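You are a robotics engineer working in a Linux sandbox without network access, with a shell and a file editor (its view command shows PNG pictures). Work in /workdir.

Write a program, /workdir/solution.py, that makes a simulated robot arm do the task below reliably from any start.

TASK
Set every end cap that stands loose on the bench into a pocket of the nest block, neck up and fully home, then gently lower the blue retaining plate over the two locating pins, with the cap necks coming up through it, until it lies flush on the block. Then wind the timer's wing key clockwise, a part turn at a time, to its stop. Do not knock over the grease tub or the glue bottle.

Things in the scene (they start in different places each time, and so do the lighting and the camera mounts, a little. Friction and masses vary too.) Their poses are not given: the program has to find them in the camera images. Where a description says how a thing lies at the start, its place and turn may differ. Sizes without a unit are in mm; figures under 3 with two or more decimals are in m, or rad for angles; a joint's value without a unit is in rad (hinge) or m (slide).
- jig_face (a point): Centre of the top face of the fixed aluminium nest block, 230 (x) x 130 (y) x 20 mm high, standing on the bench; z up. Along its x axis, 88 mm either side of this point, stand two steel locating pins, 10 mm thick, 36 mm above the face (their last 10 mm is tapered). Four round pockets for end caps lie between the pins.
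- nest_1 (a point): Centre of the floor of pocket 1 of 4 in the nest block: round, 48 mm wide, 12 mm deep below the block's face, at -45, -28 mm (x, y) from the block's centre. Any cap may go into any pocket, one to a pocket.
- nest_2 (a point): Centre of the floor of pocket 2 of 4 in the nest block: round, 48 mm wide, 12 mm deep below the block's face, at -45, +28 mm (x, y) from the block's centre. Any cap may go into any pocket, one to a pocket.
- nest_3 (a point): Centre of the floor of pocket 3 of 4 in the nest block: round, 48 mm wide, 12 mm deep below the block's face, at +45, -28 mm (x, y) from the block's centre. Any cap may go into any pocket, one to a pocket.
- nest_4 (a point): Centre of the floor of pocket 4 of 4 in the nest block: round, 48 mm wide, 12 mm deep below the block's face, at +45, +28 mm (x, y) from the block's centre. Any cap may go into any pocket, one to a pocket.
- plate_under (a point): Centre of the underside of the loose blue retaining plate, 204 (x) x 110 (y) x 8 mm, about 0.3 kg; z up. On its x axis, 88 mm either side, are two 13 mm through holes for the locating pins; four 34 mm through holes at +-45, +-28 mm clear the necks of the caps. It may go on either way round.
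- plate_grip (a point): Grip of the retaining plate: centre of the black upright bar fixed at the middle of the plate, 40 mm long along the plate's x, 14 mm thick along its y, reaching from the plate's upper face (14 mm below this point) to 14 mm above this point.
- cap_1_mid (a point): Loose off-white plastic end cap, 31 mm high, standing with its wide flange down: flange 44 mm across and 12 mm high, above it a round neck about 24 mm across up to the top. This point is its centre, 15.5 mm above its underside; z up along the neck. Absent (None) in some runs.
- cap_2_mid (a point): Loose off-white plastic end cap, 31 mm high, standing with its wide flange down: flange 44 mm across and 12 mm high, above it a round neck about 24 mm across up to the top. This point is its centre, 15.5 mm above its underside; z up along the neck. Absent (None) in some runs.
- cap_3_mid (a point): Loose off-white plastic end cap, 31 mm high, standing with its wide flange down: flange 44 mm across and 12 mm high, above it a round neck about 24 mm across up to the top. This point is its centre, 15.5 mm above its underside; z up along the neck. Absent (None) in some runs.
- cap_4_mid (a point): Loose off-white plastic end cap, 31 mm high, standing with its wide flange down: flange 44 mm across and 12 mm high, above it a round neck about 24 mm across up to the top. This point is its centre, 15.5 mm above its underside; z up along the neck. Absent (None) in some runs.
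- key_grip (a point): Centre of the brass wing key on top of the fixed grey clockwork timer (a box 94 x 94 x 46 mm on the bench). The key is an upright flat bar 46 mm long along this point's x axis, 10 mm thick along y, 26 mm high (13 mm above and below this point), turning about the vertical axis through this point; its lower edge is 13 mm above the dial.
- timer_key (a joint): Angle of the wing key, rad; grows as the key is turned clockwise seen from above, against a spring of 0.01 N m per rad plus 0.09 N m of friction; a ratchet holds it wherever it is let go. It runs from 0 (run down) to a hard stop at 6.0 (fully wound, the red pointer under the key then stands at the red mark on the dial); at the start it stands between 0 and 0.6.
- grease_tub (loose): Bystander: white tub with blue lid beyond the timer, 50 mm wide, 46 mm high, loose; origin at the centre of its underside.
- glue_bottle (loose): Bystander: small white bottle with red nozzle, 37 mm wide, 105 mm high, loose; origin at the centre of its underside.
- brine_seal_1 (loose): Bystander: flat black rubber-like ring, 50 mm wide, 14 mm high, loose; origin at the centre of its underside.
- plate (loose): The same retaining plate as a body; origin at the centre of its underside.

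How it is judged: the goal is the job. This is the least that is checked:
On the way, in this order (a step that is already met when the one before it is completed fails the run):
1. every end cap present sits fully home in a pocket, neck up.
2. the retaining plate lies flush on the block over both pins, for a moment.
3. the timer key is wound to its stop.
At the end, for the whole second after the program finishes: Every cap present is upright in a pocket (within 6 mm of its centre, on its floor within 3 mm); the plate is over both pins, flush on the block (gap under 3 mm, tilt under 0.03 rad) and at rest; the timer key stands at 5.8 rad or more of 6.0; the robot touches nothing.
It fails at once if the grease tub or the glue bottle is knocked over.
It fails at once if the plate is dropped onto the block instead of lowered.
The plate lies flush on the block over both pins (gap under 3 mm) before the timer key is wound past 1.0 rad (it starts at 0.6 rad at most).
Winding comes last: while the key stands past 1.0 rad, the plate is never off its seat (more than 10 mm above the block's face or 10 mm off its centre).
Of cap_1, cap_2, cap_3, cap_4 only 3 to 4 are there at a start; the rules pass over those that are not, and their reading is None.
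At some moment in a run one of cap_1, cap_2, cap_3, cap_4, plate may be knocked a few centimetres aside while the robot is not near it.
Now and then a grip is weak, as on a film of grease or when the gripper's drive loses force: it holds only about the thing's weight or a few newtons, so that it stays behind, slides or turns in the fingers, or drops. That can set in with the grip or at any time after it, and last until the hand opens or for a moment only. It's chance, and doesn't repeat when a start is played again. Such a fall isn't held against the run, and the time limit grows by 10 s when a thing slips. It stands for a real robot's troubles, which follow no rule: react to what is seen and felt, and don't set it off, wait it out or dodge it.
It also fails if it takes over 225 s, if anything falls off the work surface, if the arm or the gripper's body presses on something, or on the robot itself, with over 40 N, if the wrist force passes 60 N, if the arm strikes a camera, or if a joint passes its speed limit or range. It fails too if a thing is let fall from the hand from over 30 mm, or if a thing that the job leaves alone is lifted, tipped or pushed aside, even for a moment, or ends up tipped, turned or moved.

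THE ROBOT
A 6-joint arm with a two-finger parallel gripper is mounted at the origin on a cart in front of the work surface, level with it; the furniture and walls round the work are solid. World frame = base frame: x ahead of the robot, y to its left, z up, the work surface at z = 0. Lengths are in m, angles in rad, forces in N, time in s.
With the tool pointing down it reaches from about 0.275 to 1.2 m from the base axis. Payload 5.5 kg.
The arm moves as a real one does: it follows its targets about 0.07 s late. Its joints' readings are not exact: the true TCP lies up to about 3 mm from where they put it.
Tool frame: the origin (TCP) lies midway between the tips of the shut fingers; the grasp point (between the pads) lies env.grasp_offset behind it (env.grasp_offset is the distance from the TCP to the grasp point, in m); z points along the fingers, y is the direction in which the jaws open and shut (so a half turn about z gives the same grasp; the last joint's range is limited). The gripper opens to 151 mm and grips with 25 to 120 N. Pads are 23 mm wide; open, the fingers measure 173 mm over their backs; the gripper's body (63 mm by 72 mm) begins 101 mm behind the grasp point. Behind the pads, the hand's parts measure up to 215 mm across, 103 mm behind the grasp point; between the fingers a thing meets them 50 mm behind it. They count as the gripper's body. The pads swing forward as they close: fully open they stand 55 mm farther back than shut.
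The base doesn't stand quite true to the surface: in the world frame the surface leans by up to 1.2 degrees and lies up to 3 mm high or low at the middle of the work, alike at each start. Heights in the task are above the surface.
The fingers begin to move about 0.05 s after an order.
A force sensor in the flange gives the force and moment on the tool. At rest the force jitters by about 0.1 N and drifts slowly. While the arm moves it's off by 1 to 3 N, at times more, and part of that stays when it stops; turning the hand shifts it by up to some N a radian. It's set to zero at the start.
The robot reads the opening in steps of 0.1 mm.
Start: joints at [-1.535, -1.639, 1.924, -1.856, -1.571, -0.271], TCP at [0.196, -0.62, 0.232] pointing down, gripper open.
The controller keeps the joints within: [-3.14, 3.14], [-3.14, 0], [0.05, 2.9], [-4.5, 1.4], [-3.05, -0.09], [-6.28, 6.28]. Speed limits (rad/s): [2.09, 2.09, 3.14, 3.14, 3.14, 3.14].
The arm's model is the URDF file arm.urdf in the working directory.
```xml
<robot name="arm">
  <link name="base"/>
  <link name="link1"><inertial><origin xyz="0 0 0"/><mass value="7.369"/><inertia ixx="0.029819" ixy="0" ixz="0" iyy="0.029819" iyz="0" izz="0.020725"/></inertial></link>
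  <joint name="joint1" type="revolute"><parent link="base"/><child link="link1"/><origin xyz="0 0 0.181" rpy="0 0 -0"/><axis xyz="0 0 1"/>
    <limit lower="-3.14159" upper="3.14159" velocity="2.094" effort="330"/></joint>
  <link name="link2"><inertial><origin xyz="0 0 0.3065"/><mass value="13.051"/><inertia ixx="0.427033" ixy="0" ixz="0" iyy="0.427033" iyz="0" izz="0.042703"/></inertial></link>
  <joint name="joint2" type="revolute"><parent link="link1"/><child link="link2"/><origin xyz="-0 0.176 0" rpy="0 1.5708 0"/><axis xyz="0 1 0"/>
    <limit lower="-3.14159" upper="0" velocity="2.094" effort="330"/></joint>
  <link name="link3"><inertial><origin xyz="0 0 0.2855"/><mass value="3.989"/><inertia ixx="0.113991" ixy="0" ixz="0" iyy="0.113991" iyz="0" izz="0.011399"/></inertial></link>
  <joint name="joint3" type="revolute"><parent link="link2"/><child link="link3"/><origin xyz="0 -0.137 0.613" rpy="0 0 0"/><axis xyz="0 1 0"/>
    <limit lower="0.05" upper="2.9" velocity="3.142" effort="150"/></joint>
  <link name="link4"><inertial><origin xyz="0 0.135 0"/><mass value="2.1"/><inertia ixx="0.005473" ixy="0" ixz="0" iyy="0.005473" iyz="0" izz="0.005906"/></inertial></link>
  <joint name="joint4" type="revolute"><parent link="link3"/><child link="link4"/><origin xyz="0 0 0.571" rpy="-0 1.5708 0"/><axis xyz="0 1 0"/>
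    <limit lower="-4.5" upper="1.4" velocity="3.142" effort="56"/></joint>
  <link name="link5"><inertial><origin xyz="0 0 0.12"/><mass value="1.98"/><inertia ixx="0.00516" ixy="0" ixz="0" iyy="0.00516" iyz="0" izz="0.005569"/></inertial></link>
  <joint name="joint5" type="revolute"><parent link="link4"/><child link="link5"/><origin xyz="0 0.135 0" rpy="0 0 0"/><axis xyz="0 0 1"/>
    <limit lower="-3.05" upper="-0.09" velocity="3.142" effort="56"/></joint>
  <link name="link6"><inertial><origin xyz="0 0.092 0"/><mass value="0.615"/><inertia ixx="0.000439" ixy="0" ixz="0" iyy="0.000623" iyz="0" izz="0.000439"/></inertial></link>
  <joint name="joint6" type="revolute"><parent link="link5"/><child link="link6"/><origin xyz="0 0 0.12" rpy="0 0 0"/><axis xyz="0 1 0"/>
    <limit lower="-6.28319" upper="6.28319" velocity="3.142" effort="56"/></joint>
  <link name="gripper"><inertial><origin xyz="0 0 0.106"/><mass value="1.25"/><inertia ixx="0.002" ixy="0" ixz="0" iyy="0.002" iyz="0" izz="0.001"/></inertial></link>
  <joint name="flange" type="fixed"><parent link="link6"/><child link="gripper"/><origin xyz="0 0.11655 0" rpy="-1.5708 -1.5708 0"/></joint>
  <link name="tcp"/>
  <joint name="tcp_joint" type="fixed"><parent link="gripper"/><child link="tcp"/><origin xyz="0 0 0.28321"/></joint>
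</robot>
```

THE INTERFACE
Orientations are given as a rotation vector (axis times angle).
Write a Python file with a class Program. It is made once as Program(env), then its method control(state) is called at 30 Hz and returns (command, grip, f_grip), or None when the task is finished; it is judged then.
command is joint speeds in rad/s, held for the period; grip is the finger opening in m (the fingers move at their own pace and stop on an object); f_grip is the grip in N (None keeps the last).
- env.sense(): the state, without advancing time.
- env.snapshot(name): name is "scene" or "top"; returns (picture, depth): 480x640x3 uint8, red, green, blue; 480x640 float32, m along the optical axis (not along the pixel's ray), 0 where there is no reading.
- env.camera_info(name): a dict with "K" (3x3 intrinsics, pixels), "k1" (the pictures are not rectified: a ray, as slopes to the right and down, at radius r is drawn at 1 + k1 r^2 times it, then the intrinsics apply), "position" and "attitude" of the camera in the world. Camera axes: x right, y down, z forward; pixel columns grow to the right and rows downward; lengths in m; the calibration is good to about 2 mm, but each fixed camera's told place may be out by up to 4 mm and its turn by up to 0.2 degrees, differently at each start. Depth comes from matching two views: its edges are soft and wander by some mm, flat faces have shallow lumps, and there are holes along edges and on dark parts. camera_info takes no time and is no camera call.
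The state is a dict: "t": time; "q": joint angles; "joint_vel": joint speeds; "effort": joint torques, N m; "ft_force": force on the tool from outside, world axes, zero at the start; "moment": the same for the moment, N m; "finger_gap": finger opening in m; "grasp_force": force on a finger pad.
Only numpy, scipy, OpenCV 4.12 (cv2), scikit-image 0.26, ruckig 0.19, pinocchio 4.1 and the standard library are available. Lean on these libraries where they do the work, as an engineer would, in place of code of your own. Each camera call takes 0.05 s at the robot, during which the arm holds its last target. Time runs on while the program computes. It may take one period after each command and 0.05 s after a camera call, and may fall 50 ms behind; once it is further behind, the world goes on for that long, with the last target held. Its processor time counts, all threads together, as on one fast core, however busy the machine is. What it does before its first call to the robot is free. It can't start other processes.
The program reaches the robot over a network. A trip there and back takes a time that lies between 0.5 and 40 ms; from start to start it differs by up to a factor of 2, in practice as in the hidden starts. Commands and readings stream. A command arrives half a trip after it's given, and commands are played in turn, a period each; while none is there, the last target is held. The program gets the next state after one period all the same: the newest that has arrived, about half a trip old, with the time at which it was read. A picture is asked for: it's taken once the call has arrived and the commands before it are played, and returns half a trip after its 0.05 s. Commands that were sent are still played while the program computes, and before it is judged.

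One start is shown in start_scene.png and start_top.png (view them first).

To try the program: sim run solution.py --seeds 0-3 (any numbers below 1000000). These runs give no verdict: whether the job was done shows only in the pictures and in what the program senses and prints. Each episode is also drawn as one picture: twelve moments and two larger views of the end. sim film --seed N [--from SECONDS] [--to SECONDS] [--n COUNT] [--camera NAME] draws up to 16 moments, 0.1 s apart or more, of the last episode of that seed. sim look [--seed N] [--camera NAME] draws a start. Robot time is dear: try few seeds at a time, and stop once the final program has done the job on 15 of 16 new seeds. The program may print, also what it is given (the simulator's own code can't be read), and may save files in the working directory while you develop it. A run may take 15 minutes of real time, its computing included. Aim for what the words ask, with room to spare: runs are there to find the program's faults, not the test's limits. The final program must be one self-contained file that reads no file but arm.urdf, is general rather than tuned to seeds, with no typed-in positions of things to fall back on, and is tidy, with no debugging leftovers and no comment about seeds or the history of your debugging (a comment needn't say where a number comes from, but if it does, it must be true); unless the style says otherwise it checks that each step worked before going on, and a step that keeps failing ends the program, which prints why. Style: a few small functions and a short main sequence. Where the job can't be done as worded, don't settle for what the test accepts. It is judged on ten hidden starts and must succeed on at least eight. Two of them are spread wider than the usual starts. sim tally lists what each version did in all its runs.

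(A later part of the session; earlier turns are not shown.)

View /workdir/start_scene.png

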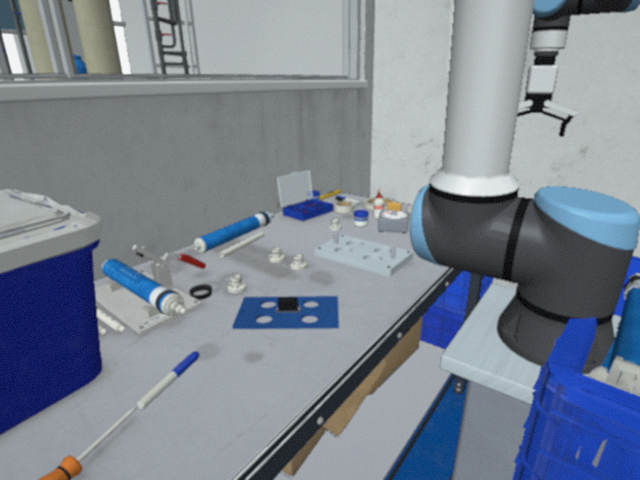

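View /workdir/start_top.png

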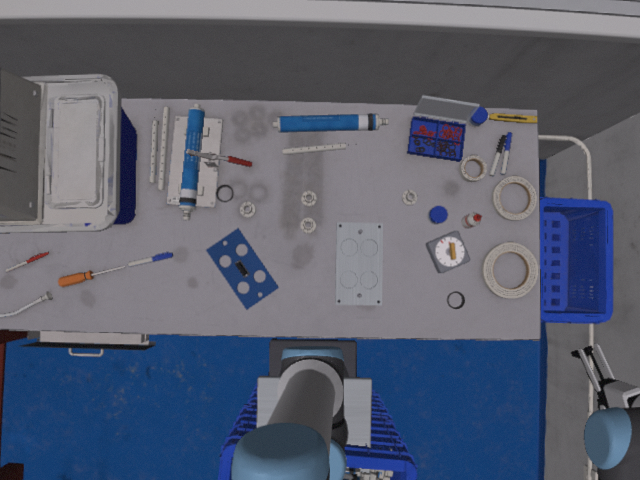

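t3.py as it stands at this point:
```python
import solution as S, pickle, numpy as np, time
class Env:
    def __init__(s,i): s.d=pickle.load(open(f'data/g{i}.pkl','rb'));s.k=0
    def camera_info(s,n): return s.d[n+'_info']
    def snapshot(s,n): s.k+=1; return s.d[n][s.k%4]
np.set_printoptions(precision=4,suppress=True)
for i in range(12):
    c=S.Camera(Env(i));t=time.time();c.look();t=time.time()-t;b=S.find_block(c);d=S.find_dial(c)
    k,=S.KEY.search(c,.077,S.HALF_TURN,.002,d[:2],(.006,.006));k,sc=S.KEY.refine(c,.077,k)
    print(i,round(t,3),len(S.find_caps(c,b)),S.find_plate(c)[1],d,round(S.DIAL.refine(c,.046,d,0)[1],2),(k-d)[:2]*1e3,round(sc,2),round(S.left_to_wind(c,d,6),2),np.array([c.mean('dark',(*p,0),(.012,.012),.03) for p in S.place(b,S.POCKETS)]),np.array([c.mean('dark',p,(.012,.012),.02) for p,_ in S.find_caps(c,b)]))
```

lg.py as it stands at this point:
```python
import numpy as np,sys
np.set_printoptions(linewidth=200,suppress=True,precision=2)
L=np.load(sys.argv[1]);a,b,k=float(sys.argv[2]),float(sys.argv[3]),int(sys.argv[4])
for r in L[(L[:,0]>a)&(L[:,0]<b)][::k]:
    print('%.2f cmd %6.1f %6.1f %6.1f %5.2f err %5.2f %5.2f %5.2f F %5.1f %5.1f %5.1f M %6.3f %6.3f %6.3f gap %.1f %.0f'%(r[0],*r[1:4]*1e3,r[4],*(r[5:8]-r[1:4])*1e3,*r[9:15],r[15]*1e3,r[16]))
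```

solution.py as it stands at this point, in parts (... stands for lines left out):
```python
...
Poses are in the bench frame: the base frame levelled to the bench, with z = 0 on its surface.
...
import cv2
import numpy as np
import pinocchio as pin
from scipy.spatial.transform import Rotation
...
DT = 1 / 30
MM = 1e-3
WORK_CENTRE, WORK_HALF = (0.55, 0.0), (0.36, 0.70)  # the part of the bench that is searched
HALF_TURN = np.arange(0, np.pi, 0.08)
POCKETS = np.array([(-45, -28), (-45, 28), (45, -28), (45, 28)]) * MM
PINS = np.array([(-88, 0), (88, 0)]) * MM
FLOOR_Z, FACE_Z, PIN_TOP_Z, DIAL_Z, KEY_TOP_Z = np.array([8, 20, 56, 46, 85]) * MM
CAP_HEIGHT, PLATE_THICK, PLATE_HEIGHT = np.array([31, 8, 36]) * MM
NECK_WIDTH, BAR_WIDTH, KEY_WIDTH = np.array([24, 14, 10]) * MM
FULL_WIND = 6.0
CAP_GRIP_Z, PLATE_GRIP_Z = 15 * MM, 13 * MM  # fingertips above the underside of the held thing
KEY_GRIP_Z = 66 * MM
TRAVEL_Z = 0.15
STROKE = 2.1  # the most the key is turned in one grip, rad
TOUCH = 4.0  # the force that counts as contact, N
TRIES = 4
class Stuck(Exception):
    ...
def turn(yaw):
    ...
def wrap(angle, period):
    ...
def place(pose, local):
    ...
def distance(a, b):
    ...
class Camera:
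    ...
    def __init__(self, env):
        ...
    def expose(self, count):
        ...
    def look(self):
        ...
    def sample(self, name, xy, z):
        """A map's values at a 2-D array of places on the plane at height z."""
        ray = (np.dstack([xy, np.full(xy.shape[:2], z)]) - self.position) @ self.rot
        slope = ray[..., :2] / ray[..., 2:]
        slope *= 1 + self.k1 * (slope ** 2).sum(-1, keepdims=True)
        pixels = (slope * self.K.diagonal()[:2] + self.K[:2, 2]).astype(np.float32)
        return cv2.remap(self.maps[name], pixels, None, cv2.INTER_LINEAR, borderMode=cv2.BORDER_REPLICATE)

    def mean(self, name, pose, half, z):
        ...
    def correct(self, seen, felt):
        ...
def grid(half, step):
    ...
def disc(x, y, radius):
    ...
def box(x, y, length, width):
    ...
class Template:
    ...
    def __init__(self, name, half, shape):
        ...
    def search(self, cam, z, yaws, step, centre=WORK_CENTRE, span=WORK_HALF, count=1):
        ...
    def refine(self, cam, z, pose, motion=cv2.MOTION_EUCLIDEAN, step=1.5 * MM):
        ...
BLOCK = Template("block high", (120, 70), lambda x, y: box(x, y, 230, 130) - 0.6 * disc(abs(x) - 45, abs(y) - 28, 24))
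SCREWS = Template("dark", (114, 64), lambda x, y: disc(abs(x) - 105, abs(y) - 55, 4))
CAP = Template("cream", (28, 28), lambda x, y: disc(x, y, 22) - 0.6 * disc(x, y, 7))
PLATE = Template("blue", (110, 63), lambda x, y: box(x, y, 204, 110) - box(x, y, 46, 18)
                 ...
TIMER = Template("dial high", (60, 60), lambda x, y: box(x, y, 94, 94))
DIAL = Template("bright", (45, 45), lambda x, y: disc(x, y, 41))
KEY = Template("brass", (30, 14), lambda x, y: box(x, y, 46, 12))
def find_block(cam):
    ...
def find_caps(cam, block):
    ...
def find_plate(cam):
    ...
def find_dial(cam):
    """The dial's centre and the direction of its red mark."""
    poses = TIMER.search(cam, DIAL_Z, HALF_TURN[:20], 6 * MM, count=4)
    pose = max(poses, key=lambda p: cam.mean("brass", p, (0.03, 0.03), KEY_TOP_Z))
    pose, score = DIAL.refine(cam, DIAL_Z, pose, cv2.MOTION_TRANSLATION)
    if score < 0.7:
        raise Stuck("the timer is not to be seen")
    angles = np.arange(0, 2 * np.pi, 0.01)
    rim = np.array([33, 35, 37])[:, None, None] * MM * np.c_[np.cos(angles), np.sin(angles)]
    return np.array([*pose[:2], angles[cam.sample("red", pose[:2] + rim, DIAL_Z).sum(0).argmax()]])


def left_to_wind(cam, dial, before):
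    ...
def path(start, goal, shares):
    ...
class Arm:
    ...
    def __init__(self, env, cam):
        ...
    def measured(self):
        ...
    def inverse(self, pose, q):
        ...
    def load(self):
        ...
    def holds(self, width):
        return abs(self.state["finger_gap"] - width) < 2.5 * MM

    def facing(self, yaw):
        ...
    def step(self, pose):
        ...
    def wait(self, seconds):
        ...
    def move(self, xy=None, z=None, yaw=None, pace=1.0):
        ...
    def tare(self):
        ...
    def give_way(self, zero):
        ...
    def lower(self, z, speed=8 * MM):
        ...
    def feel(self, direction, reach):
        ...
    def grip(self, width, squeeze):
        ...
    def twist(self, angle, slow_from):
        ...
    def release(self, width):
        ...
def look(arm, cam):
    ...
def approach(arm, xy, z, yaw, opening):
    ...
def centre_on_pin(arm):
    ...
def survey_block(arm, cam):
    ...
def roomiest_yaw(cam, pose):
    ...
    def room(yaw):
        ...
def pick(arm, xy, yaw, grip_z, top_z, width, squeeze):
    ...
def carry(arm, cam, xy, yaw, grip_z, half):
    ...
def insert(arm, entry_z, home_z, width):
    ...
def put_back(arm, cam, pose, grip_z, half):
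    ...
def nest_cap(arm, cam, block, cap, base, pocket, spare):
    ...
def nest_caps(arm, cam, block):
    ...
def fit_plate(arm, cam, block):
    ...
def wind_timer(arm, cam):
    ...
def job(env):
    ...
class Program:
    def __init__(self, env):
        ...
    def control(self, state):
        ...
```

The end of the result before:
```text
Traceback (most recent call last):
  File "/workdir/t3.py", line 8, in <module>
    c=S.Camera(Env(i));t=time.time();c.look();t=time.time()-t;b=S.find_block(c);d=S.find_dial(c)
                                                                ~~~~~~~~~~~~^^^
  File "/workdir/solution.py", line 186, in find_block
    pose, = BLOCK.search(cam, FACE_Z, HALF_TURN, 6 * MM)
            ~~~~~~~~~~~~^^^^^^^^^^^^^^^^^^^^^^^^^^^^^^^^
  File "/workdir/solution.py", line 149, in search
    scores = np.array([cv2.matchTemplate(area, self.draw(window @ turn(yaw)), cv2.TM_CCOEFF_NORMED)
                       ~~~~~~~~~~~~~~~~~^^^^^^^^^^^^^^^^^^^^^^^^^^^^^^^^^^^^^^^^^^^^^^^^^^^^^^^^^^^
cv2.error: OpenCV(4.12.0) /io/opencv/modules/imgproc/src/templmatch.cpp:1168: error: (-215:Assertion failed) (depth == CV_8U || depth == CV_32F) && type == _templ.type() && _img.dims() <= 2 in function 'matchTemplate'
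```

```bash
cd /workdir; python - <<'E'
s=open('solution.py').read()
s=s.replace("return cv2.remap(self.maps[name], pixels, None, cv2.INTER_LINEAR, borderMode=cv2.BORDER_REPLICATE)","values = cv2.remap(self.maps[name], pixels, None, cv2.INTER_LINEAR, borderMode=cv2.BORDER_REPLICATE)\n        return values.astype(np.float32)")
open('solution.py','w').write(s)
E
python t3.py
```

```text
0 0.125 3 0.0 [ 0.4489 -0.347   6.06  ] 0.91 [ 0.1016 -0.0927] 0.96 5.47 [0.0109 0.009  0.013  0.0085] [0.1928 0.2076 0.1893]
Traceback (most recent call last):
  File "/workdir/t3.py", line 8, in <module>
    c=S.Camera(Env(i));t=time.time();c.look();t=time.time()-t;b=S.find_block(c);d=S.find_dial(c)
                                                                                  ~~~~~~~~~~~^^^
  File "/workdir/solution.py", line 224, in find_dial
    raise Stuck("the timer is not to be seen")
solution.Stuck: the timer is not to be seen
```

```bash
cd /workdir; cat > t4.py <<'E'
exec(open('t3.py').read().split('for i in')[0])
import cv2
ims=[]
for i in range(12):
    c=S.Camera(Env(i));c.look()
    ps=S.TIMER.search(c,.046,S.HALF_TURN[:20],.006,count=4)
    p=max(ps,key=lambda p:c.mean('brass',p,(.03,.03),.085));print(i,[round(float(c.mean('brass',p,(.03,.03),.085)),3) for p in ps],p,S.DIAL.refine(c,.046,p,0))
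    ims.append(np.clip((c.sample('bright',S.place(p,S.grid((.06,.06),.0006)),.046)-.9)*350,0,255).astype('uint8'))
cv2.imwrite('z.png',np.vstack([np.hstack(ims[:6]),np.hstack(ims[6:])]))
E
python t4.py
```

View /workdir/z.png

```text
0 [0.132, 0.1, 0.1, 0.1] [ 0.448 -0.348  1.04 ] (array([ 0.4489, -0.347 ,  1.04  ]), 0.9152949233182434)
1 [0.127, 0.1, 0.1, 0.16] [0.388 0.66  0.   ] (array([0.388, 0.66 , 0.   ]), 0.0)
2 [0.128, 0.1, 0.1, 0.1] [ 0.406 -0.3    1.28 ] (array([ 0.4051, -0.3039,  1.28  ]), 0.930238211968878)
3 [0.132, 0.1, 0.1, 0.1] [ 0.412 -0.282  1.2  ] (array([ 0.412 , -0.2874,  1.2   ]), 0.9385984080515689)
4 [0.13, 0.1, 0.1, 0.1] [ 0.346 -0.282  0.   ] (array([ 0.3427, -0.2884,  0.    ]), 0.9253012304207145)
5 [0.131, 0.1, 0.1, 0.1] [ 0.496 -0.282  1.2  ] (array([ 0.5021, -0.2805,  1.2   ]), 0.9517201198443563)
6 [0.133, 0.1, 0.1, 0.1] [ 0.424 -0.324  0.   ] (array([ 0.4255, -0.3246,  0.    ]), 0.8885232808796264)
7 [0.121, 0.1, 0.1, 0.1] [ 0.346 -0.288  0.24 ] (array([ 0.3437, -0.2878,  0.24  ]), 0.9522105994098298)
8 [0.126, 0.1, 0.1, 0.1] [ 0.34  -0.252  0.   ] (array([ 0.3389, -0.2503,  0.    ]), 0.930341605311598)
9 [0.13, 0.1, 0.1, 0.1] [ 0.43  -0.306  1.2  ] (array([ 0.4282, -0.3087,  1.2   ]), 0.9115885448570068)
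10 [0.134, 0.1, 0.1, 0.1] [ 0.388 -0.354  1.2  ] (array([ 0.3849, -0.3547,  1.2   ]), 0.9310811185273611)
11 [0.129, 0.1, 0.1, 0.1] [ 0.382 -0.348  1.2  ] (array([ 0.3806, -0.3485,  1.2   ]), 0.921918425590904)
```

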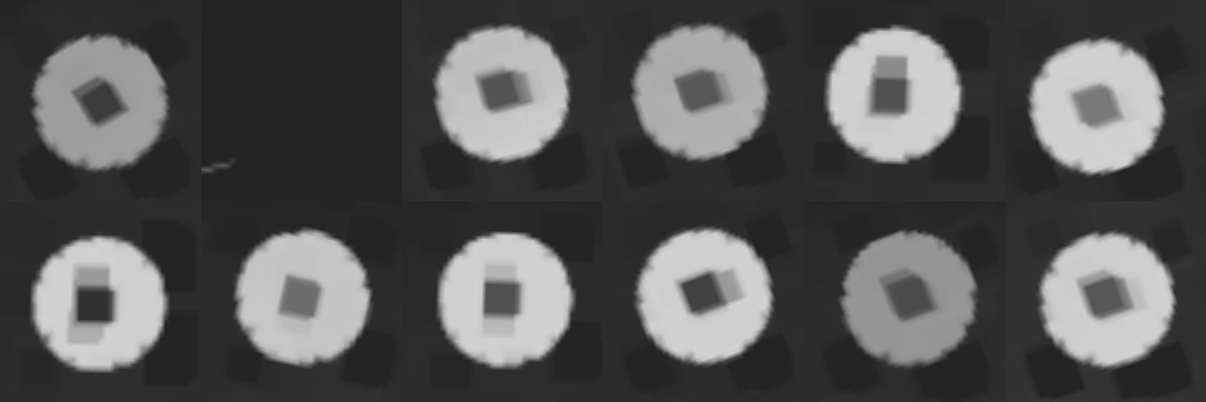

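```bash
cd /workdir; python - <<'E'
s=open('solution.py').read()
s=s.replace('''    pose = max(poses, key=lambda p: cam.mean("brass", p, (0.03, 0.03), KEY_TOP_Z))
    pose, score = DIAL.refine(cam, DIAL_Z, pose, cv2.MOTION_TRANSLATION)
''','''    pose, score = max((DIAL.refine(cam, DIAL_Z, p, cv2.MOTION_TRANSLATION) for p in poses), key=lambda fit: fit[1])
''').replace("6 * MM, count=4)","6 * MM, count=3)")
open('solution.py','w').write(s)
E
python t3.py; cat solution.py trace.txt > dbg.py; sim run dbg.py --seeds 0 --film
```

```text
0 0.095 3 0.0 [ 0.4489 -0.347   6.06  ] 0.91 [ 0.1016 -0.0927] 0.96 5.47 [0.0109 0.009  0.013  0.0085] [0.1928 0.2076 0.1893]
1 0.041 3 0.0 [ 0.3364 -0.3824  0.08  ] 0.85 [-0.0463 -1.1736] 0.95 5.84 [0.0153 0.0163 0.0157 0.0064] [0.1813 0.2002 0.1458]
2 0.039 4 0.0 [ 0.4051 -0.3039  6.28  ] 0.93 [ 0.011  -0.5111] 0.94 5.75 [0.0142 0.0119 0.0099 0.0121] [0.1533 0.2086 0.2167 0.2048]
3 0.039 4 0.0 [ 0.412  -0.2874  6.16  ] 0.94 [0.2931 0.1992] 0.96 5.77 [0.0098 0.0167 0.0132 0.0154] [0.1834 0.2095 0.1997 0.193 ]
4 0.039 4 0.0 [ 0.3427 -0.2884  0.27  ] 0.92 [-0.3883 -0.0187] 0.96 5.75 [0.0194 0.0088 0.0145 0.0168] [0.2341 0.1746 0.2029 0.1729]
5 0.039 3 0.0 [ 0.5021 -0.2805  6.17  ] 0.95 [ 0.1664 -0.2298] 0.96 5.73 [0.0138 0.0133 0.0159 0.0145] [0.2442 0.1867 0.1861]
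6 0.038 4 0.0 [ 0.4255 -0.3246  0.28  ] 0.89 [ 0.1666 -0.312 ] 0.97 5.88 [0.0121 0.0125 0.0104 0.0212] [0.1591 0.243  0.1624 0.2076]
7 0.056 3 0.0 [ 0.3437 -0.2878  0.5   ] 0.95 [-0.1512 -0.2867] 0.93 6.02 [0.0125 0.0153 0.0167 0.0135] [0.1851 0.1683 0.1693]
8 0.04 3 0.0 [ 0.3389 -0.2503  0.36  ] 0.93 [-0.545   0.1287] 0.93 5.89 [0.0125 0.0207 0.0211 0.0094] [0.1545 0.2218 0.2294]
9 0.049 3 0.0 [ 0.4282 -0.3087  6.2   ] 0.91 [ 0.2278 -0.115 ] 0.95 6.01 [0.0133 0.0169 0.0151 0.0203] [0.2192 0.2004 0.2043]
10 0.037 3 0.0 [ 0.3849 -0.3547  6.11  ] 0.93 [0.773  0.4683] 0.97 5.59 [0.0111 0.0189 0.0109 0.0147] [0.2074 0.1954 0.1377]
11 0.037 4 0.0 [ 0.3806 -0.3485  6.17  ] 0.92 [-0.1012 -0.5023] 0.95 5.69 [0.0121 0.015  0.0086 0.0109] [0.1894 0.1857 0.1581 0.2104]
seed 0: ran (105.39 s, 0.6 s of it while the program computed)
  peaks (forces smoothed over 0.04 s; joint_speed as a share of its limit): {'wrist_N': 21.4, 'joint_speed': 0.75}
  printed:
    0.3 find_block [ 0.4734 -0.0182 -0.2939]
    5.1 lower 0.0191 dxy [-0.2  0. ] gap 0.0 F 30
    8.3 lower 0.0520 dxy [0. 0.] gap 35.9 F 2
    18.5 lower 0.0520 dxy [0. 0.] gap 20.0 F 2
    20.9 survey_block [ 0.469  -0.018  -0.2895] dxy  gap 20.0 F 33
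    20.9 find_caps (([0.6163 0.0726 0.    ] 0.0000) ([ 0.6164 -0.2569  0.    ] 0.0000) ([ 0.6591 -0.024   0.    ] 0.0000))
    23.5 find_caps (([0.6163 0.0726 0.    ] 0.0000) ([ 0.6165 -0.257   0.    ] 0.0000) ([ 0.6591 -0.024   0.    ] 0.0000))
    28.1 lower 0.0150 dxy [0. 0.] gap 40.0 F 2
    28.8 grip True dxy [-0.  0.] gap 22.5 F 15
    31.0 carry True dxy  gap 22.4 F 9
    34.4 lower 0.0230 dxy [-0.  0.] gap 22.4 F 13
    37.7 find_caps (([ 0.6164 -0.2569  0.    ] 0.0000) ([ 0.6591 -0.0241  0.    ] 0.0000))
    42.2 lower 0.0150 dxy [0. 0.] gap 40.0 F 2
    43.0 grip True dxy [-0.  0.] gap 22.6 F 18
    45.1 carry True dxy  gap 22.5 F 9
    48.5 lower 0.0229 dxy [0. 0.] gap 22.5 F 14
    51.8 find_caps (([ 0.5542 -0.2453  0.    ] 0.0000))
    56.0 lower 0.0150 dxy [0. 0.] gap 40.0 F 2
    56.8 grip True dxy [-0.  0.] gap 22.7 F 19
    58.7 carry True dxy  gap 22.7 F 7
    62.3 lower 0.0225 dxy [-0.  0.] gap 22.7 F 14
    64.8 find_caps ()
    64.8 find_plate ([0.4009 0.3152 3.0852] 0.0000)
    70.4 lower 0.0130 dxy [0. 0.] gap 30.0 F 2
    71.2 grip False dxy [-0.   0.1] gap 9.8 F 27
    the plate was missed
    74.5 find_plate ([0.4013 0.3172 3.0858] 0.0000)
    80.0 lower 0.0130 dxy [0. 0.] gap 30.0 F 2
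    80.8 grip False dxy [-0.   0.1] gap 9.8 F 27
    the plate was missed
    84.2 find_plate ([0.4017 0.3193 3.0865] 0.0000)
    89.8 lower 0.0130 dxy [0. 0.] gap 30.0 F 2
    90.5 grip False dxy [-0.   0.1] gap 9.8 F 27
    the plate was missed
    93.9 find_plate ([0.4022 0.3214 3.0873] 0.0000)
    99.5 lower 0.0130 dxy [0. 0.] gap 30.0 F 2
    100.3 grip False dxy [-0.   0.1] gap 9.8 F 27
    the plate was missed
    103.6 find_plate ([0.4026 0.3236 3.0879] 0.0000)
    stopped: the plate could not be seated on the block
    saved runs/3879
seed 0 drawn, picture: /workdir/pics/film_14_0.png
1 run
```

```bash
cd /workdir; python - <<'E'
s=open('solution.py').read()
s=s.replace('''abs(self.state["finger_gap"] - width) < 2.5 * MM''','''abs(self.state["finger_gap"] + FINGER_GIVE * self.squeeze - width) < 2.5 * MM''')
s=s.replace('''TRIES = 4''','''FINGER_GIVE = 0.06 * MM  # by how much the opening reads short, per newton of grip
TRIES = 4''')
open('solution.py','w').write(s)
E
cat solution.py trace.txt > dbg.py; sim run dbg.py --seeds 0-1 --film
```

```text
seed 0: ran (112.39 s, 0.9 s of it while the program computed)
  peaks (forces smoothed over 0.04 s; joint_speed as a share of its limit): {'wrist_N': 33.21, 'joint_speed': 0.75}
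  printed:
    0.3 find_block [ 0.4734 -0.0182 -0.2936]
    5.2 lower 0.0191 dxy [-0.2  0. ] gap 0.0 F 29
    8.4 lower 0.0520 dxy [0. 0.] gap 35.9 F 2
    18.6 lower 0.0520 dxy [0. 0.] gap 20.0 F 3
    21.0 survey_block [ 0.469  -0.018  -0.2895] dxy  gap 20.0 F 32
    21.0 find_caps (([0.6164 0.0726 0.    ] 0.0000) ([ 0.6164 -0.2569  0.    ] 0.0000) ([ 0.6591 -0.024   0.    ] 0.0000))
    23.2 find_caps (([0.6164 0.0726 0.    ] 0.0000) ([ 0.6164 -0.2569  0.    ] 0.0000) ([ 0.6591 -0.024   0.    ] 0.0000))
    27.8 lower 0.0150 dxy [0. 0.] gap 40.0 F 2
    28.6 grip True dxy [-0.  0.] gap 22.5 F 15
    30.8 carry True dxy  gap 22.4 F 10
    34.1 lower 0.0229 dxy [-0.  0.] gap 22.4 F 14
    37.5 find_caps (([ 0.6164 -0.257   0.    ] 0.0000) ([ 0.6591 -0.024   0.    ] 0.0000))
    42.0 lower 0.0150 dxy [0. 0.] gap 40.0 F 2
    42.7 grip True dxy [-0.  0.] gap 22.6 F 17
    44.9 carry True dxy  gap 22.5 F 9
    48.2 lower 0.0228 dxy [0. 0.] gap 22.5 F 14
    51.6 find_caps (([ 0.5542 -0.2453  0.    ] 0.0000))
    55.9 lower 0.0150 dxy [0. 0.] gap 40.0 F 2
    56.7 grip True dxy [-0.  0.] gap 22.7 F 19
    58.6 carry True dxy  gap 22.7 F 7
    62.2 lower 0.0225 dxy [-0.  0.] gap 22.7 F 14
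    64.7 find_caps ()
    64.7 find_plate ([0.4009 0.3152 3.0852] 0.0000)
    70.4 lower 0.0130 dxy [0. 0.] gap 30.0 F 2
    71.2 grip True dxy [-0.   0.1] gap 9.8 F 26
    73.2 carry True dxy  gap 9.7 F 17
    79.4 lower 0.0336 dxy [-0.  0.] gap 9.8 F 13
    82.0 find_plate ([ 0.4697 -0.0182  2.8534] 0.0193)
    82.0 find_dial [ 0.4458 -0.3471  6.06  ]
    82.0 left_to_wind 5.4801
    86.2 lower 0.0660 dxy [0. 0.] gap 26.0 F 2
    87.0 grip True dxy [0.1 0.4] gap 6.8 F 22
    89.0 twist False dxy [-0.7  0. ] gap 6.8 F 18
    91.7 left_to_wind 3.3830
    95.9 lower 0.0660 dxy [0. 0.] gap 26.0 F 3
    96.7 grip True dxy [-0.2  0.9] gap 6.9 F 33
    98.7 twist False dxy [0.7 0.5] gap 6.8 F 8
    100.8 left_to_wind 1.3059
    105.0 lower 0.0660 dxy [0. 0.] gap 26.0 F 2
    105.7 grip True dxy [-0.4  0.3] gap 6.8 F 24
    107.8 twist True dxy [-0.9  0.4] gap 6.8 F 15
    110.7 left_to_wind -0.0008
    done: caps nested, plate seated, timer wound
    saved runs/3690
seed 1: ran (112.23 s, 0.95 s of it while the program computed)
  peaks (forces smoothed over 0.04 s; joint_speed as a share of its limit): {'wrist_N': 27.44, 'joint_speed': 0.75}
  printed:
    0.3 find_block [ 0.5411 -0.0119  0.2686]
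    5.1 lower 0.0193 dxy [-0.2  0. ] gap 0.0 F 24
    8.3 lower 0.0520 dxy [0. 0.] gap 35.9 F 3
    18.5 lower 0.0520 dxy [0. 0.] gap 20.0 F 3
    20.9 survey_block [ 0.542  -0.016   0.2674] dxy  gap 20.0 F 25
    20.9 find_caps (([0.5969 0.2091 0.    ] 0.0000) ([ 0.6262 -0.1396  0.    ] 0.0000) ([0.5505 0.11   0.    ] 0.0000))
    23.2 find_caps (([0.597  0.2091 0.    ] 0.0000) ([ 0.6262 -0.1397  0.    ] 0.0000) ([0.5505 0.1099 0.    ] 0.0000))
    27.7 lower 0.0150 dxy [0. 0.] gap 40.0 F 2
    28.5 grip True dxy [-0.  0.] gap 22.4 F 15
    30.7 carry True dxy  gap 22.4 F 7
    34.0 lower 0.0236 dxy [-0.  0.] gap 22.4 F 13
    36.7 find_caps (([0.5969 0.2092 0.    ] 0.0000) ([ 0.6262 -0.1396  0.    ] 0.0000))
    41.0 lower 0.0150 dxy [0. 0.] gap 40.0 F 2
    41.8 grip True dxy [-0.  0.] gap 22.5 F 16
    44.0 carry True dxy  gap 22.5 F 7
    47.4 lower 0.0227 dxy [-0.  0.] gap 22.5 F 15
    50.0 find_caps (([0.597 0.209 0.   ] 0.0000))
    54.8 lower 0.0150 dxy [0. 0.] gap 40.0 F 2
    55.5 grip True dxy [0. 0.] gap 21.7 F 8
    57.8 carry True dxy  gap 21.7 F 7
    61.1 lower 0.0230 dxy [-0.  0.] gap 21.7 F 15
    63.8 find_caps ()
    63.8 find_plate ([0.396  0.3285 0.1527] 0.0000)
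    69.5 lower 0.0130 dxy [0. 0.] gap 30.0 F 2
    70.3 grip True dxy [-0.   0.1] gap 9.7 F 27
    72.3 carry True dxy  gap 9.6 F 17
    78.4 lower 0.0347 dxy [-0.  0.] gap 9.6 F 12
    81.0 find_plate ([ 0.5413 -0.0163  0.2652] 0.0174)
    81.0 find_dial [ 0.3367 -0.3864  0.08  ]
    81.0 left_to_wind 5.8415
    85.1 lower 0.0660 dxy [0. 0.] gap 26.0 F 2
    85.9 grip True dxy [0.  0.8] gap 6.8 F 32
    87.9 twist False dxy [0.4 0.1] gap 6.8 F 7
    90.0 left_to_wind 3.7556
    94.2 lower 0.0660 dxy [0. 0.] gap 26.0 F 2
    95.0 grip True dxy [0.  0.1] gap 6.7 F 16
    97.0 twist False dxy [-0.   2.2] gap 6.7 F 13
    100.8 left_to_wind 1.6609
    104.8 lower 0.0660 dxy [0. 0.] gap 26.0 F 2
    105.5 grip True dxy [0.4 0.5] gap 6.8 F 24
    107.8 twist True dxy [-0.7  0.3] gap 6.8 F 7
    110.4 left_to_wind 0.0401
    done: caps nested, plate seated, timer wound
    saved runs/3014
seed 0 drawn, picture: /workdir/pics/film_16_0.png
seed 1 drawn, picture: /workdir/pics/film_16_1.png
2 run
```

View /workdir/pics/film_16_1.png

```bash
cd /workdir; python lg.py runs/3014.npy 106.8 108.5 2; python lg.py runs/3014.npy 69.4 70.6 1;  python lg.py runs/3014.npy 77.5 78.8 2; cat > sh.py <<'E'
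import pickle,sys,cv2,numpy as np, solution as S
def cams(n):
    rays,shots=pickle.load(open(f'runs/{n}.pkl','rb'))
    for t,r,d in shots[1:]:
        c=S.Camera.__new__(S.Camera);c.__dict__.update(d);c.rays=rays;c.expose=lambda n,r=r:r;c.look();c.rgb=r[0];yield t,c
if __name__=='__main__':
  rows=[]
  for n in sys.argv[1:]:
    L=list(cams(n));b=S.find_block(L[1][1]);ims=[]
    for t,c in L[2:6]:
        print(t,[(round(float(c.mean('dark',(*p,0),(.012,.012),.03)),3),round(S.CAP.refine(c,.017,np.r_[p,0],0)[1],2),(S.distance(S.CAP.refine(c,.017,np.r_[p,0],0)[0],p)*1e3).round(1).item()) for p in S.place(b,S.POCKETS)])
        g=S.place(b,S.grid((.13,.075),.0005));ch=[]
        for k in (2,1,0): c.maps['x']=c.rgb[...,k].copy();ch.append(c.sample('x',g,.02))
        ims.append(np.dstack(ch))
    rows.append(np.hstack(ims))
  cv2.imwrite('z.png',np.vstack(rows).astype('uint8'))
E
python sh.py 3690 3014
```

View /workdir/z.png

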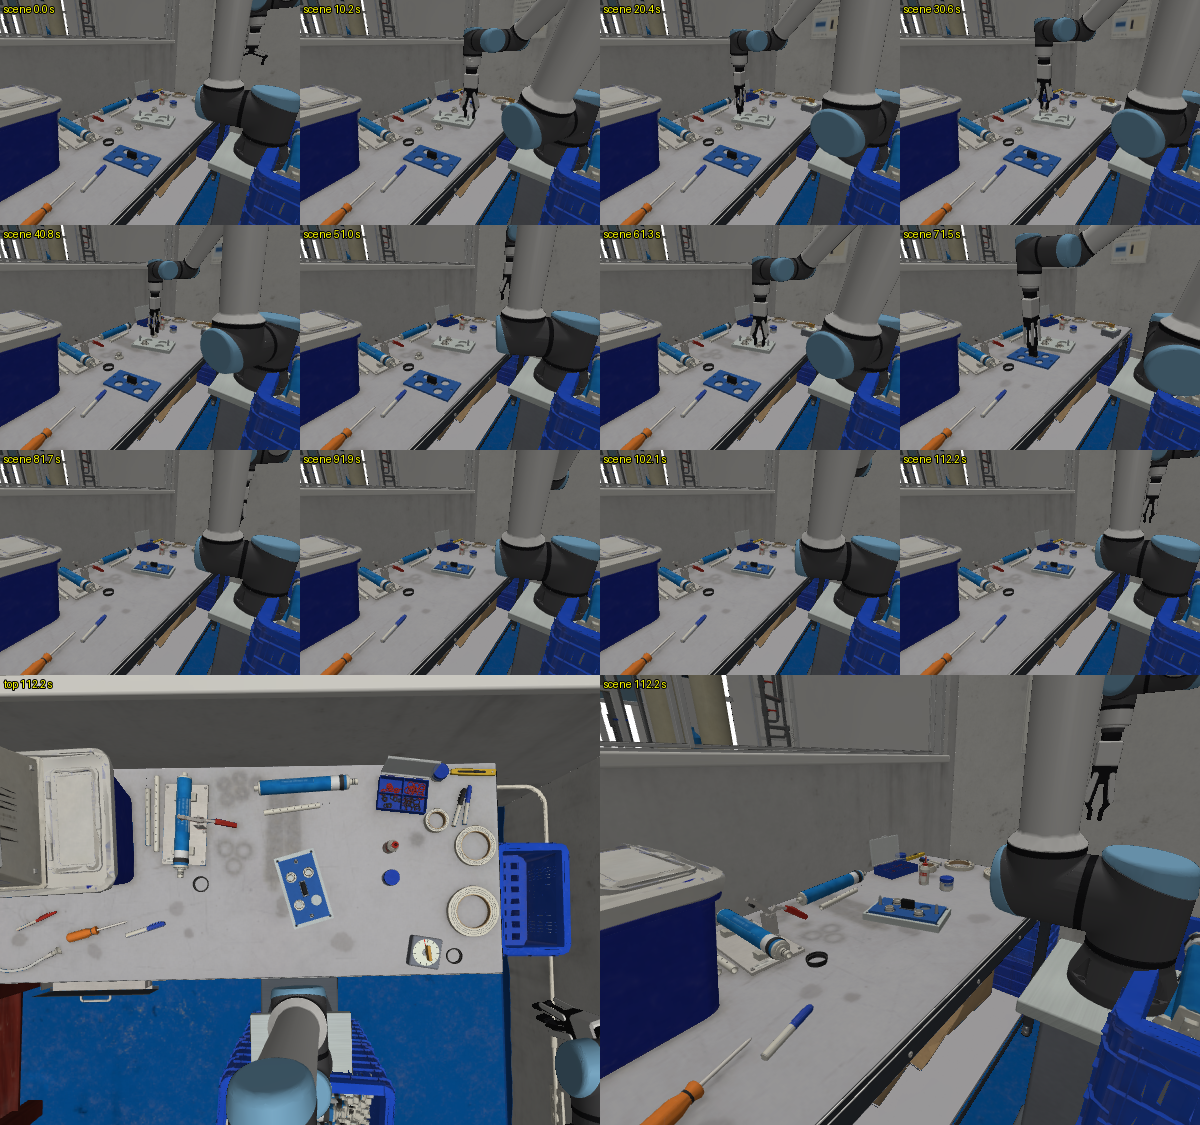

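```text
106.83 cmd  336.7 -385.9   66.0 -2.55 err  0.69 -0.23  0.61 F  -2.2   6.5  14.7 M  2.886 -1.363  0.174 gap 6.8 50
106.90 cmd  336.7 -385.9   66.0 -2.64 err  0.73 -0.22  0.60 F  -1.4   7.3  14.4 M  2.972 -1.549  0.172 gap 6.8 50
106.97 cmd  336.6 -385.9   66.0 -2.73 err  0.76 -0.22  0.61 F  -0.5   7.6  14.0 M  2.975 -1.759  0.181 gap 6.8 50
107.03 cmd  336.6 -385.9   66.0 -2.80 err  0.78 -0.21  0.61 F   0.2   7.3  14.6 M  2.973 -1.907  0.181 gap 6.8 50
107.10 cmd  336.6 -385.9   66.0 -2.86 err  0.80 -0.20  0.60 F  -0.0   7.6  13.8 M  2.938 -2.026  0.184 gap 6.8 50
107.17 cmd  336.5 -385.8   66.0 -2.90 err  0.82 -0.21  0.61 F   0.1   7.9  14.9 M  2.897 -2.164  0.182 gap 6.8 50
107.23 cmd  336.5 -385.8   66.0 -2.93 err  0.85 -0.22  0.61 F  -0.3   8.0  13.5 M  2.807 -2.289  0.179 gap 6.8 50
107.30 cmd  336.5 -385.8   66.0 -2.95 err  0.87 -0.23  0.61 F   0.1   7.8  13.1 M  2.682 -2.439  0.177 gap 6.8 50
107.37 cmd  336.4 -385.8   66.0 -2.97 err  0.89 -0.23  0.62 F   0.1   7.4  11.6 M  2.563 -2.572  0.181 gap 6.8 50
107.43 cmd  336.4 -385.7   66.0 -2.99 err  0.90 -0.24  0.62 F   0.8   7.2  11.4 M  2.495 -2.685  0.176 gap 6.8 50
107.50 cmd  336.4 -385.7   66.0 -3.00 err  0.91 -0.25  0.62 F   1.0   7.7  11.0 M  2.414 -2.778  0.176 gap 6.8 50
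107.57 cmd  336.4 -385.7   66.0 -3.02 err  0.92 -0.26  0.62 F   1.4   7.0  10.8 M  2.348 -2.838  0.169 gap 6.8 50
107.63 cmd  336.4 -385.7   66.0 -3.04 err  0.92 -0.26  0.62 F   0.9   6.8  10.8 M  2.294 -2.889  0.177 gap 6.8 50
107.70 cmd  336.4 -385.7   66.0 -3.05 err  0.93 -0.26  0.62 F   1.7   7.0  10.7 M  2.275 -2.955  0.228 gap 6.8 50
107.77 cmd  336.4 -385.7   66.0 -3.07 err  0.95 -0.26  0.63 F   1.4   6.4  10.5 M  2.170 -3.042  0.585 gap 6.8 50
107.83 cmd  336.4 -385.7   66.0 -3.05 err  0.96 -0.26  0.63 F   1.1   6.7  10.8 M  2.129 -3.027  0.659 gap 6.8 50
107.90 cmd  336.4 -385.7   66.0 -3.05 err  0.61 -0.05  0.26 F  -6.8   0.7   0.7 M -0.157  0.126 -0.006 gap 13.2 0
107.97 cmd  336.4 -385.7   66.0 -3.05 err  0.08  0.00  0.05 F  -6.2   1.4   0.5 M -0.012  0.101  0.004 gap 21.6 0
108.03 cmd  336.4 -385.7   66.0 -3.05 err  0.02  0.01  0.01 F  -5.9   1.2   0.5 M -0.006  0.084  0.001 gap 22.0 0
108.10 cmd  336.4 -385.7   66.0 -3.05 err  0.01  0.00  0.00 F  -6.1   1.3   0.6 M -0.013  0.082 -0.010 gap 22.0 0
108.17 cmd  336.4 -385.7   66.0 -3.05 err  0.00  0.00 -0.00 F  -6.0   1.3   0.6 M -0.007  0.078 -0.001 gap 22.0 0
108.23 cmd  336.4 -385.7   66.2 -3.05 err  0.00  0.01 -0.18 F  -5.8   1.3   0.5 M -0.017  0.072 -0.001 gap 22.0 0
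108.30 cmd  336.4 -385.7   70.1 -3.05 err -0.07  0.15 -3.55 F  -5.8   1.5  -1.3 M -0.044  0.052 -0.004 gap 22.0 0
108.37 cmd  336.4 -385.7   81.1 -3.05 err -0.24  0.55 -10.33 F  -6.2   2.1  -3.0 M -0.019  0.062 -0.011 gap 22.0 0
108.43 cmd  336.4 -385.7   98.3 -3.05 err -0.34  0.78 -16.55 F  -5.9   2.3  -2.5 M -0.014  0.066 -0.015 gap 22.0 0
69.41 cmd  396.0  328.5   14.3  0.15 err -0.00  0.00  0.63 F   0.8   5.3   0.9 M  0.001  0.009  0.093 gap 30.0 0
69.44 cmd  396.0  328.5   14.0  0.15 err -0.00 -0.00  0.63 F   1.0   5.1   0.9 M  0.003  0.011  0.086 gap 30.0 0
69.47 cmd  396.0  328.5   13.7  0.15 err -0.00  0.00  0.64 F   0.9   5.1   0.9 M -0.006  0.021  0.086 gap 30.0 0
69.51 cmd  396.0  328.5   13.3  0.15 err -0.00  0.00  0.63 F   0.8   5.5   0.9 M  0.002  0.016  0.088 gap 30.0 0
69.54 cmd  396.0  328.5   13.0  0.15 err -0.00  0.00  0.63 F   0.9   5.7   1.0 M -0.007  0.012  0.094 gap 30.0 0
69.58 cmd  396.0  328.5   13.0  0.15 err -0.00  0.00  0.31 F   0.9   5.2   0.5 M  0.002  0.008  0.081 gap 30.0 0
69.61 cmd  396.0  328.5   13.0  0.15 err -0.03 -0.01  0.08 F   1.1   5.2   0.4 M  0.007  0.018  0.086 gap 30.0 0
69.64 cmd  396.0  328.5   13.0  0.15 err -0.05 -0.02 -0.02 F   1.0   5.1   0.5 M -0.002  0.026  0.093 gap 30.0 0
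69.67 cmd  396.0  328.5   13.0  0.15 err -0.05 -0.02 -0.04 F   1.0   5.5   0.7 M  0.000  0.007  0.098 gap 30.0 0
69.71 cmd  396.0  328.5   13.0  0.15 err -0.03 -0.01 -0.03 F   1.2   5.4   0.7 M -0.003  0.016  0.088 gap 30.0 0
69.74 cmd  396.0  328.5   13.0  0.15 err -0.02 -0.01 -0.02 F   1.1   5.3   0.7 M  0.007  0.006  0.096 gap 30.0 0
69.78 cmd  396.0  328.5   13.0  0.15 err -0.01 -0.00 -0.01 F   1.0   5.4   0.8 M  0.002  0.010  0.086 gap 30.0 0
69.81 cmd  396.0  328.5   13.0  0.15 err -0.00 -0.00 -0.01 F   1.1   5.2   0.5 M -0.007  0.015  0.087 gap 30.0 0
69.84 cmd  396.0  328.5   13.0  0.15 err -0.00 -0.00 -0.01 F   1.2   5.3   0.8 M -0.002  0.019  0.091 gap 30.0 0
69.88 cmd  396.0  328.5   13.0  0.15 err -0.00  0.00 -0.00 F   1.0   5.2   0.6 M  0.002  0.009  0.096 gap 28.5 0
69.91 cmd  396.0  328.5   13.0  0.15 err -0.00  0.00 -0.00 F   0.7   5.3   0.7 M -0.005  0.020  0.091 gap 23.7 0
69.94 cmd  396.0  328.5   13.0  0.15 err -0.00  0.00 -0.00 F   1.0   5.2   0.6 M  0.007  0.015  0.083 gap 18.3 0
69.97 cmd  396.0  328.5   13.0  0.15 err  0.06 -0.05  0.03 F  -6.3  18.4  22.8 M  2.896  2.124  0.168 gap 13.2 15
70.01 cmd  395.9  328.6   13.0  0.15 err  0.68  0.20  0.57 F  -0.9   5.1  16.5 M -0.270  0.949  0.111 gap 9.8 71
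70.04 cmd  395.9  328.6   13.0  0.15 err  0.87  0.28  0.70 F   0.5   4.8  10.6 M -0.262  0.304  0.096 gap 9.7 72
70.08 cmd  395.9  328.6   13.0  0.15 err  0.86  0.28  0.70 F   0.0   4.7  11.4 M -0.317  0.338  0.093 gap 9.7 72
70.11 cmd  395.9  328.6   13.0  0.15 err  0.86  0.28  0.70 F  -0.0   4.4  11.5 M -0.323  0.337  0.092 gap 9.7 72
70.14 cmd  395.9  328.6   13.0  0.15 err  0.86  0.28  0.70 F   0.3   4.5  11.5 M -0.328  0.331  0.096 gap 9.7 72
70.17 cmd  395.9  328.6   13.0  0.15 err  0.86  0.28  0.70 F   0.1   4.6  11.4 M -0.325  0.352  0.099 gap 9.7 72
70.21 cmd  395.9  328.6   13.0  0.15 err  0.86  0.28  0.70 F   0.2   4.6  11.5 M -0.310  0.344  0.099 gap 9.7 72
70.24 cmd  395.9  328.6   13.0  0.15 err  0.86  0.28  0.70 F   0.0   4.6  11.3 M -0.308  0.351  0.104 gap 9.7 72
70.28 cmd  395.9  328.6   13.0  0.15 err  0.86  0.28  0.70 F   0.1   4.5  11.2 M -0.308  0.349  0.097 gap 9.7 72
70.31 cmd  395.9  328.6   13.0  0.15 err  0.86  0.28  0.70 F   0.2   4.8  11.3 M -0.295  0.341  0.098 gap 9.7 72
70.34 cmd  395.9  328.6   13.1  0.15 err  0.86  0.28  0.60 F   0.3   4.5  11.0 M -0.266  0.285  0.102 gap 9.7 72
70.38 cmd  395.9  328.6   13.8  0.15 err  0.85  0.28 -0.02 F   3.0   6.1   5.3 M  0.162 -0.715  0.098 gap 9.7 72
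70.41 cmd  395.9  328.6   15.3  0.15 err  0.60  0.19 -1.48 F   2.0   6.2  -2.5 M  0.067 -0.179  0.100 gap 9.6 71
70.44 cmd  395.9  328.6   18.0  0.15 err  0.02 -0.02 -3.72 F   1.1   5.8  -5.2 M  0.002  0.058  0.095 gap 9.6 71
70.47 cmd  395.9  328.6   21.9  0.15 err -0.44 -0.19 -6.17 F   1.5   6.0  -5.6 M  0.003  0.067  0.096 gap 9.6 71
70.51 cmd  395.9  328.6   26.9  0.15 err -0.70 -0.29 -8.51 F   2.2   5.3  -5.5 M -0.001  0.034  0.092 gap 9.6 71
70.54 cmd  395.9  328.6   32.7  0.15 err -0.81 -0.33 -10.56 F   1.9   5.5  -5.6 M  0.011  0.024  0.103 gap 9.6 71
70.58 cmd  395.9  328.6   39.2  0.15 err -0.83 -0.34 -12.15 F   2.0   6.1  -5.6 M  0.008  0.033  0.101 gap 9.6 71
77.51 cmd  542.0  -16.0   38.5  0.27 err -0.28  0.11  0.27 F   0.7   6.1  -2.6 M  0.005  0.029  0.103 gap 9.6 71
77.58 cmd  542.0  -16.0   38.0  0.27 err -0.28  0.11  0.27 F   0.8   5.8  -2.1 M  0.004  0.017  0.097 gap 9.6 71
77.64 cmd  542.0  -16.0   37.5  0.27 err -0.28  0.10  0.27 F   0.9   5.5  -2.2 M -0.002  0.020  0.095 gap 9.6 71
77.71 cmd  542.0  -16.0   36.9  0.27 err -0.28  0.11  0.27 F   0.5   5.4  -2.3 M -0.002  0.015  0.085 gap 9.6 71
77.78 cmd  542.0  -16.0   36.4  0.27 err -0.28  0.11  0.27 F   0.8   5.6  -2.9 M -0.011  0.014  0.096 gap 9.6 71
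77.84 cmd  542.0  -16.0   35.9  0.27 err -0.28  0.11  0.27 F   0.7   5.8  -3.1 M -0.004  0.027  0.097 gap 9.6 71
77.91 cmd  542.0  -16.0   35.3  0.27 err -0.28  0.10  0.27 F   1.2   6.2  -3.2 M -0.001  0.031  0.098 gap 9.6 71
77.97 cmd  542.0  -16.0   34.8  0.27 err -0.28  0.10  0.27 F   0.9   6.0  -3.0 M -0.001  0.027  0.093 gap 9.6 71
78.04 cmd  542.0  -16.0   34.3  0.27 err -0.14  0.05  0.40 F  -1.5   6.3   7.6 M  0.299  0.910  0.102 gap 9.6 73
78.11 cmd  542.0  -16.0   34.4  0.27 err  0.25 -0.09  0.23 F  -0.7   6.2   5.8 M  0.239  0.650  0.108 gap 9.6 73
78.17 cmd  542.0  -16.0   34.5  0.27 err  0.25 -0.08  0.20 F   0.3   5.8   3.4 M  0.090  0.185  0.102 gap 9.6 72
78.24 cmd  542.0  -16.0   34.5  0.27 err  0.25 -0.08  0.20 F   1.1   5.8   2.5 M  0.029 -0.023  0.100 gap 9.6 72
78.31 cmd  542.0  -16.0   34.5  0.27 err  0.25 -0.08  0.20 F   1.2   5.9   2.4 M  0.026 -0.056  0.097 gap 9.6 72
78.38 cmd  542.0  -16.0   34.5  0.27 err  0.25 -0.08  0.20 F   1.1   5.5   2.4 M  0.025 -0.053  0.100 gap 9.6 72
78.44 cmd  542.0  -16.0   34.5  0.27 err  0.25 -0.08  0.20 F   1.1   5.7   2.3 M  0.032 -0.049  0.097 gap 9.6 72
78.51 cmd  542.0  -16.0   34.5  0.27 err  0.21 -0.07  0.17 F   1.1   5.6  -2.4 M -0.054 -0.015  0.092 gap 11.2 48
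78.58 cmd  542.0  -16.0   34.5  0.27 err -0.05  0.02 -0.03 F   0.9   6.1   0.2 M  0.015  0.042  0.099 gap 21.2 0
78.64 cmd  542.0  -16.0   34.5  0.27 err -0.01  0.00 -0.01 F   0.9   5.8   0.4 M  0.012  0.029  0.103 gap 26.0 0
78.71 cmd  542.0  -16.0   34.5  0.27 err -0.00  0.00 -0.00 F   0.8   5.9   0.2 M  0.002  0.032  0.102 gap 26.0 0
78.78 cmd  542.0  -16.0   34.5  0.27 err -0.00  0.00 -0.00 F   0.8   5.9   0.1 M  0.008  0.030  0.103 gap 26.0 0
37.5 [(0.009, 0.0, 3.0), (0.01, 0.36, 0.9), (0.013, 0.0, 0.0), (0.227, 0.92, 0.4)]
51.6 [(0.008, 0.0, 0.0), (0.009, 0.4, 0.4), (0.206, 0.93, 0.6), (0.225, 0.92, 0.4)]
64.7 [(0.207, 0.92, 0.5), (0.008, 0.34, 0.9), (0.207, 0.92, 0.6), (0.226, 0.92, 0.3)]
82.0 [(0.041, 0.59, 2.2), (0.015, 0.55, 3.1), (0.055, 0.59, 2.5), (0.042, 0.6, 3.2)]
36.7 [(0.016, 0.0, 0.0), (0.014, 0.0, 0.0), (0.013, 0.0, 0.0), (0.133, 0.95, 2.0)]
50.0 [(0.015, 0.0, 0.0), (0.013, 0.0, 0.0), (0.146, 0.93, 0.8), (0.131, 0.95, 2.0)]
63.8 [(0.016, 0.0, 0.0), (0.092, 0.91, 0.9), (0.148, 0.93, 0.8), (0.133, 0.95, 2.0)]
81.0 [(0.02, 0.55, 3.2), (0.052, 0.62, 0.6), (0.092, 0.64, 0.7), (0.082, 0.62, 0.4)]
```

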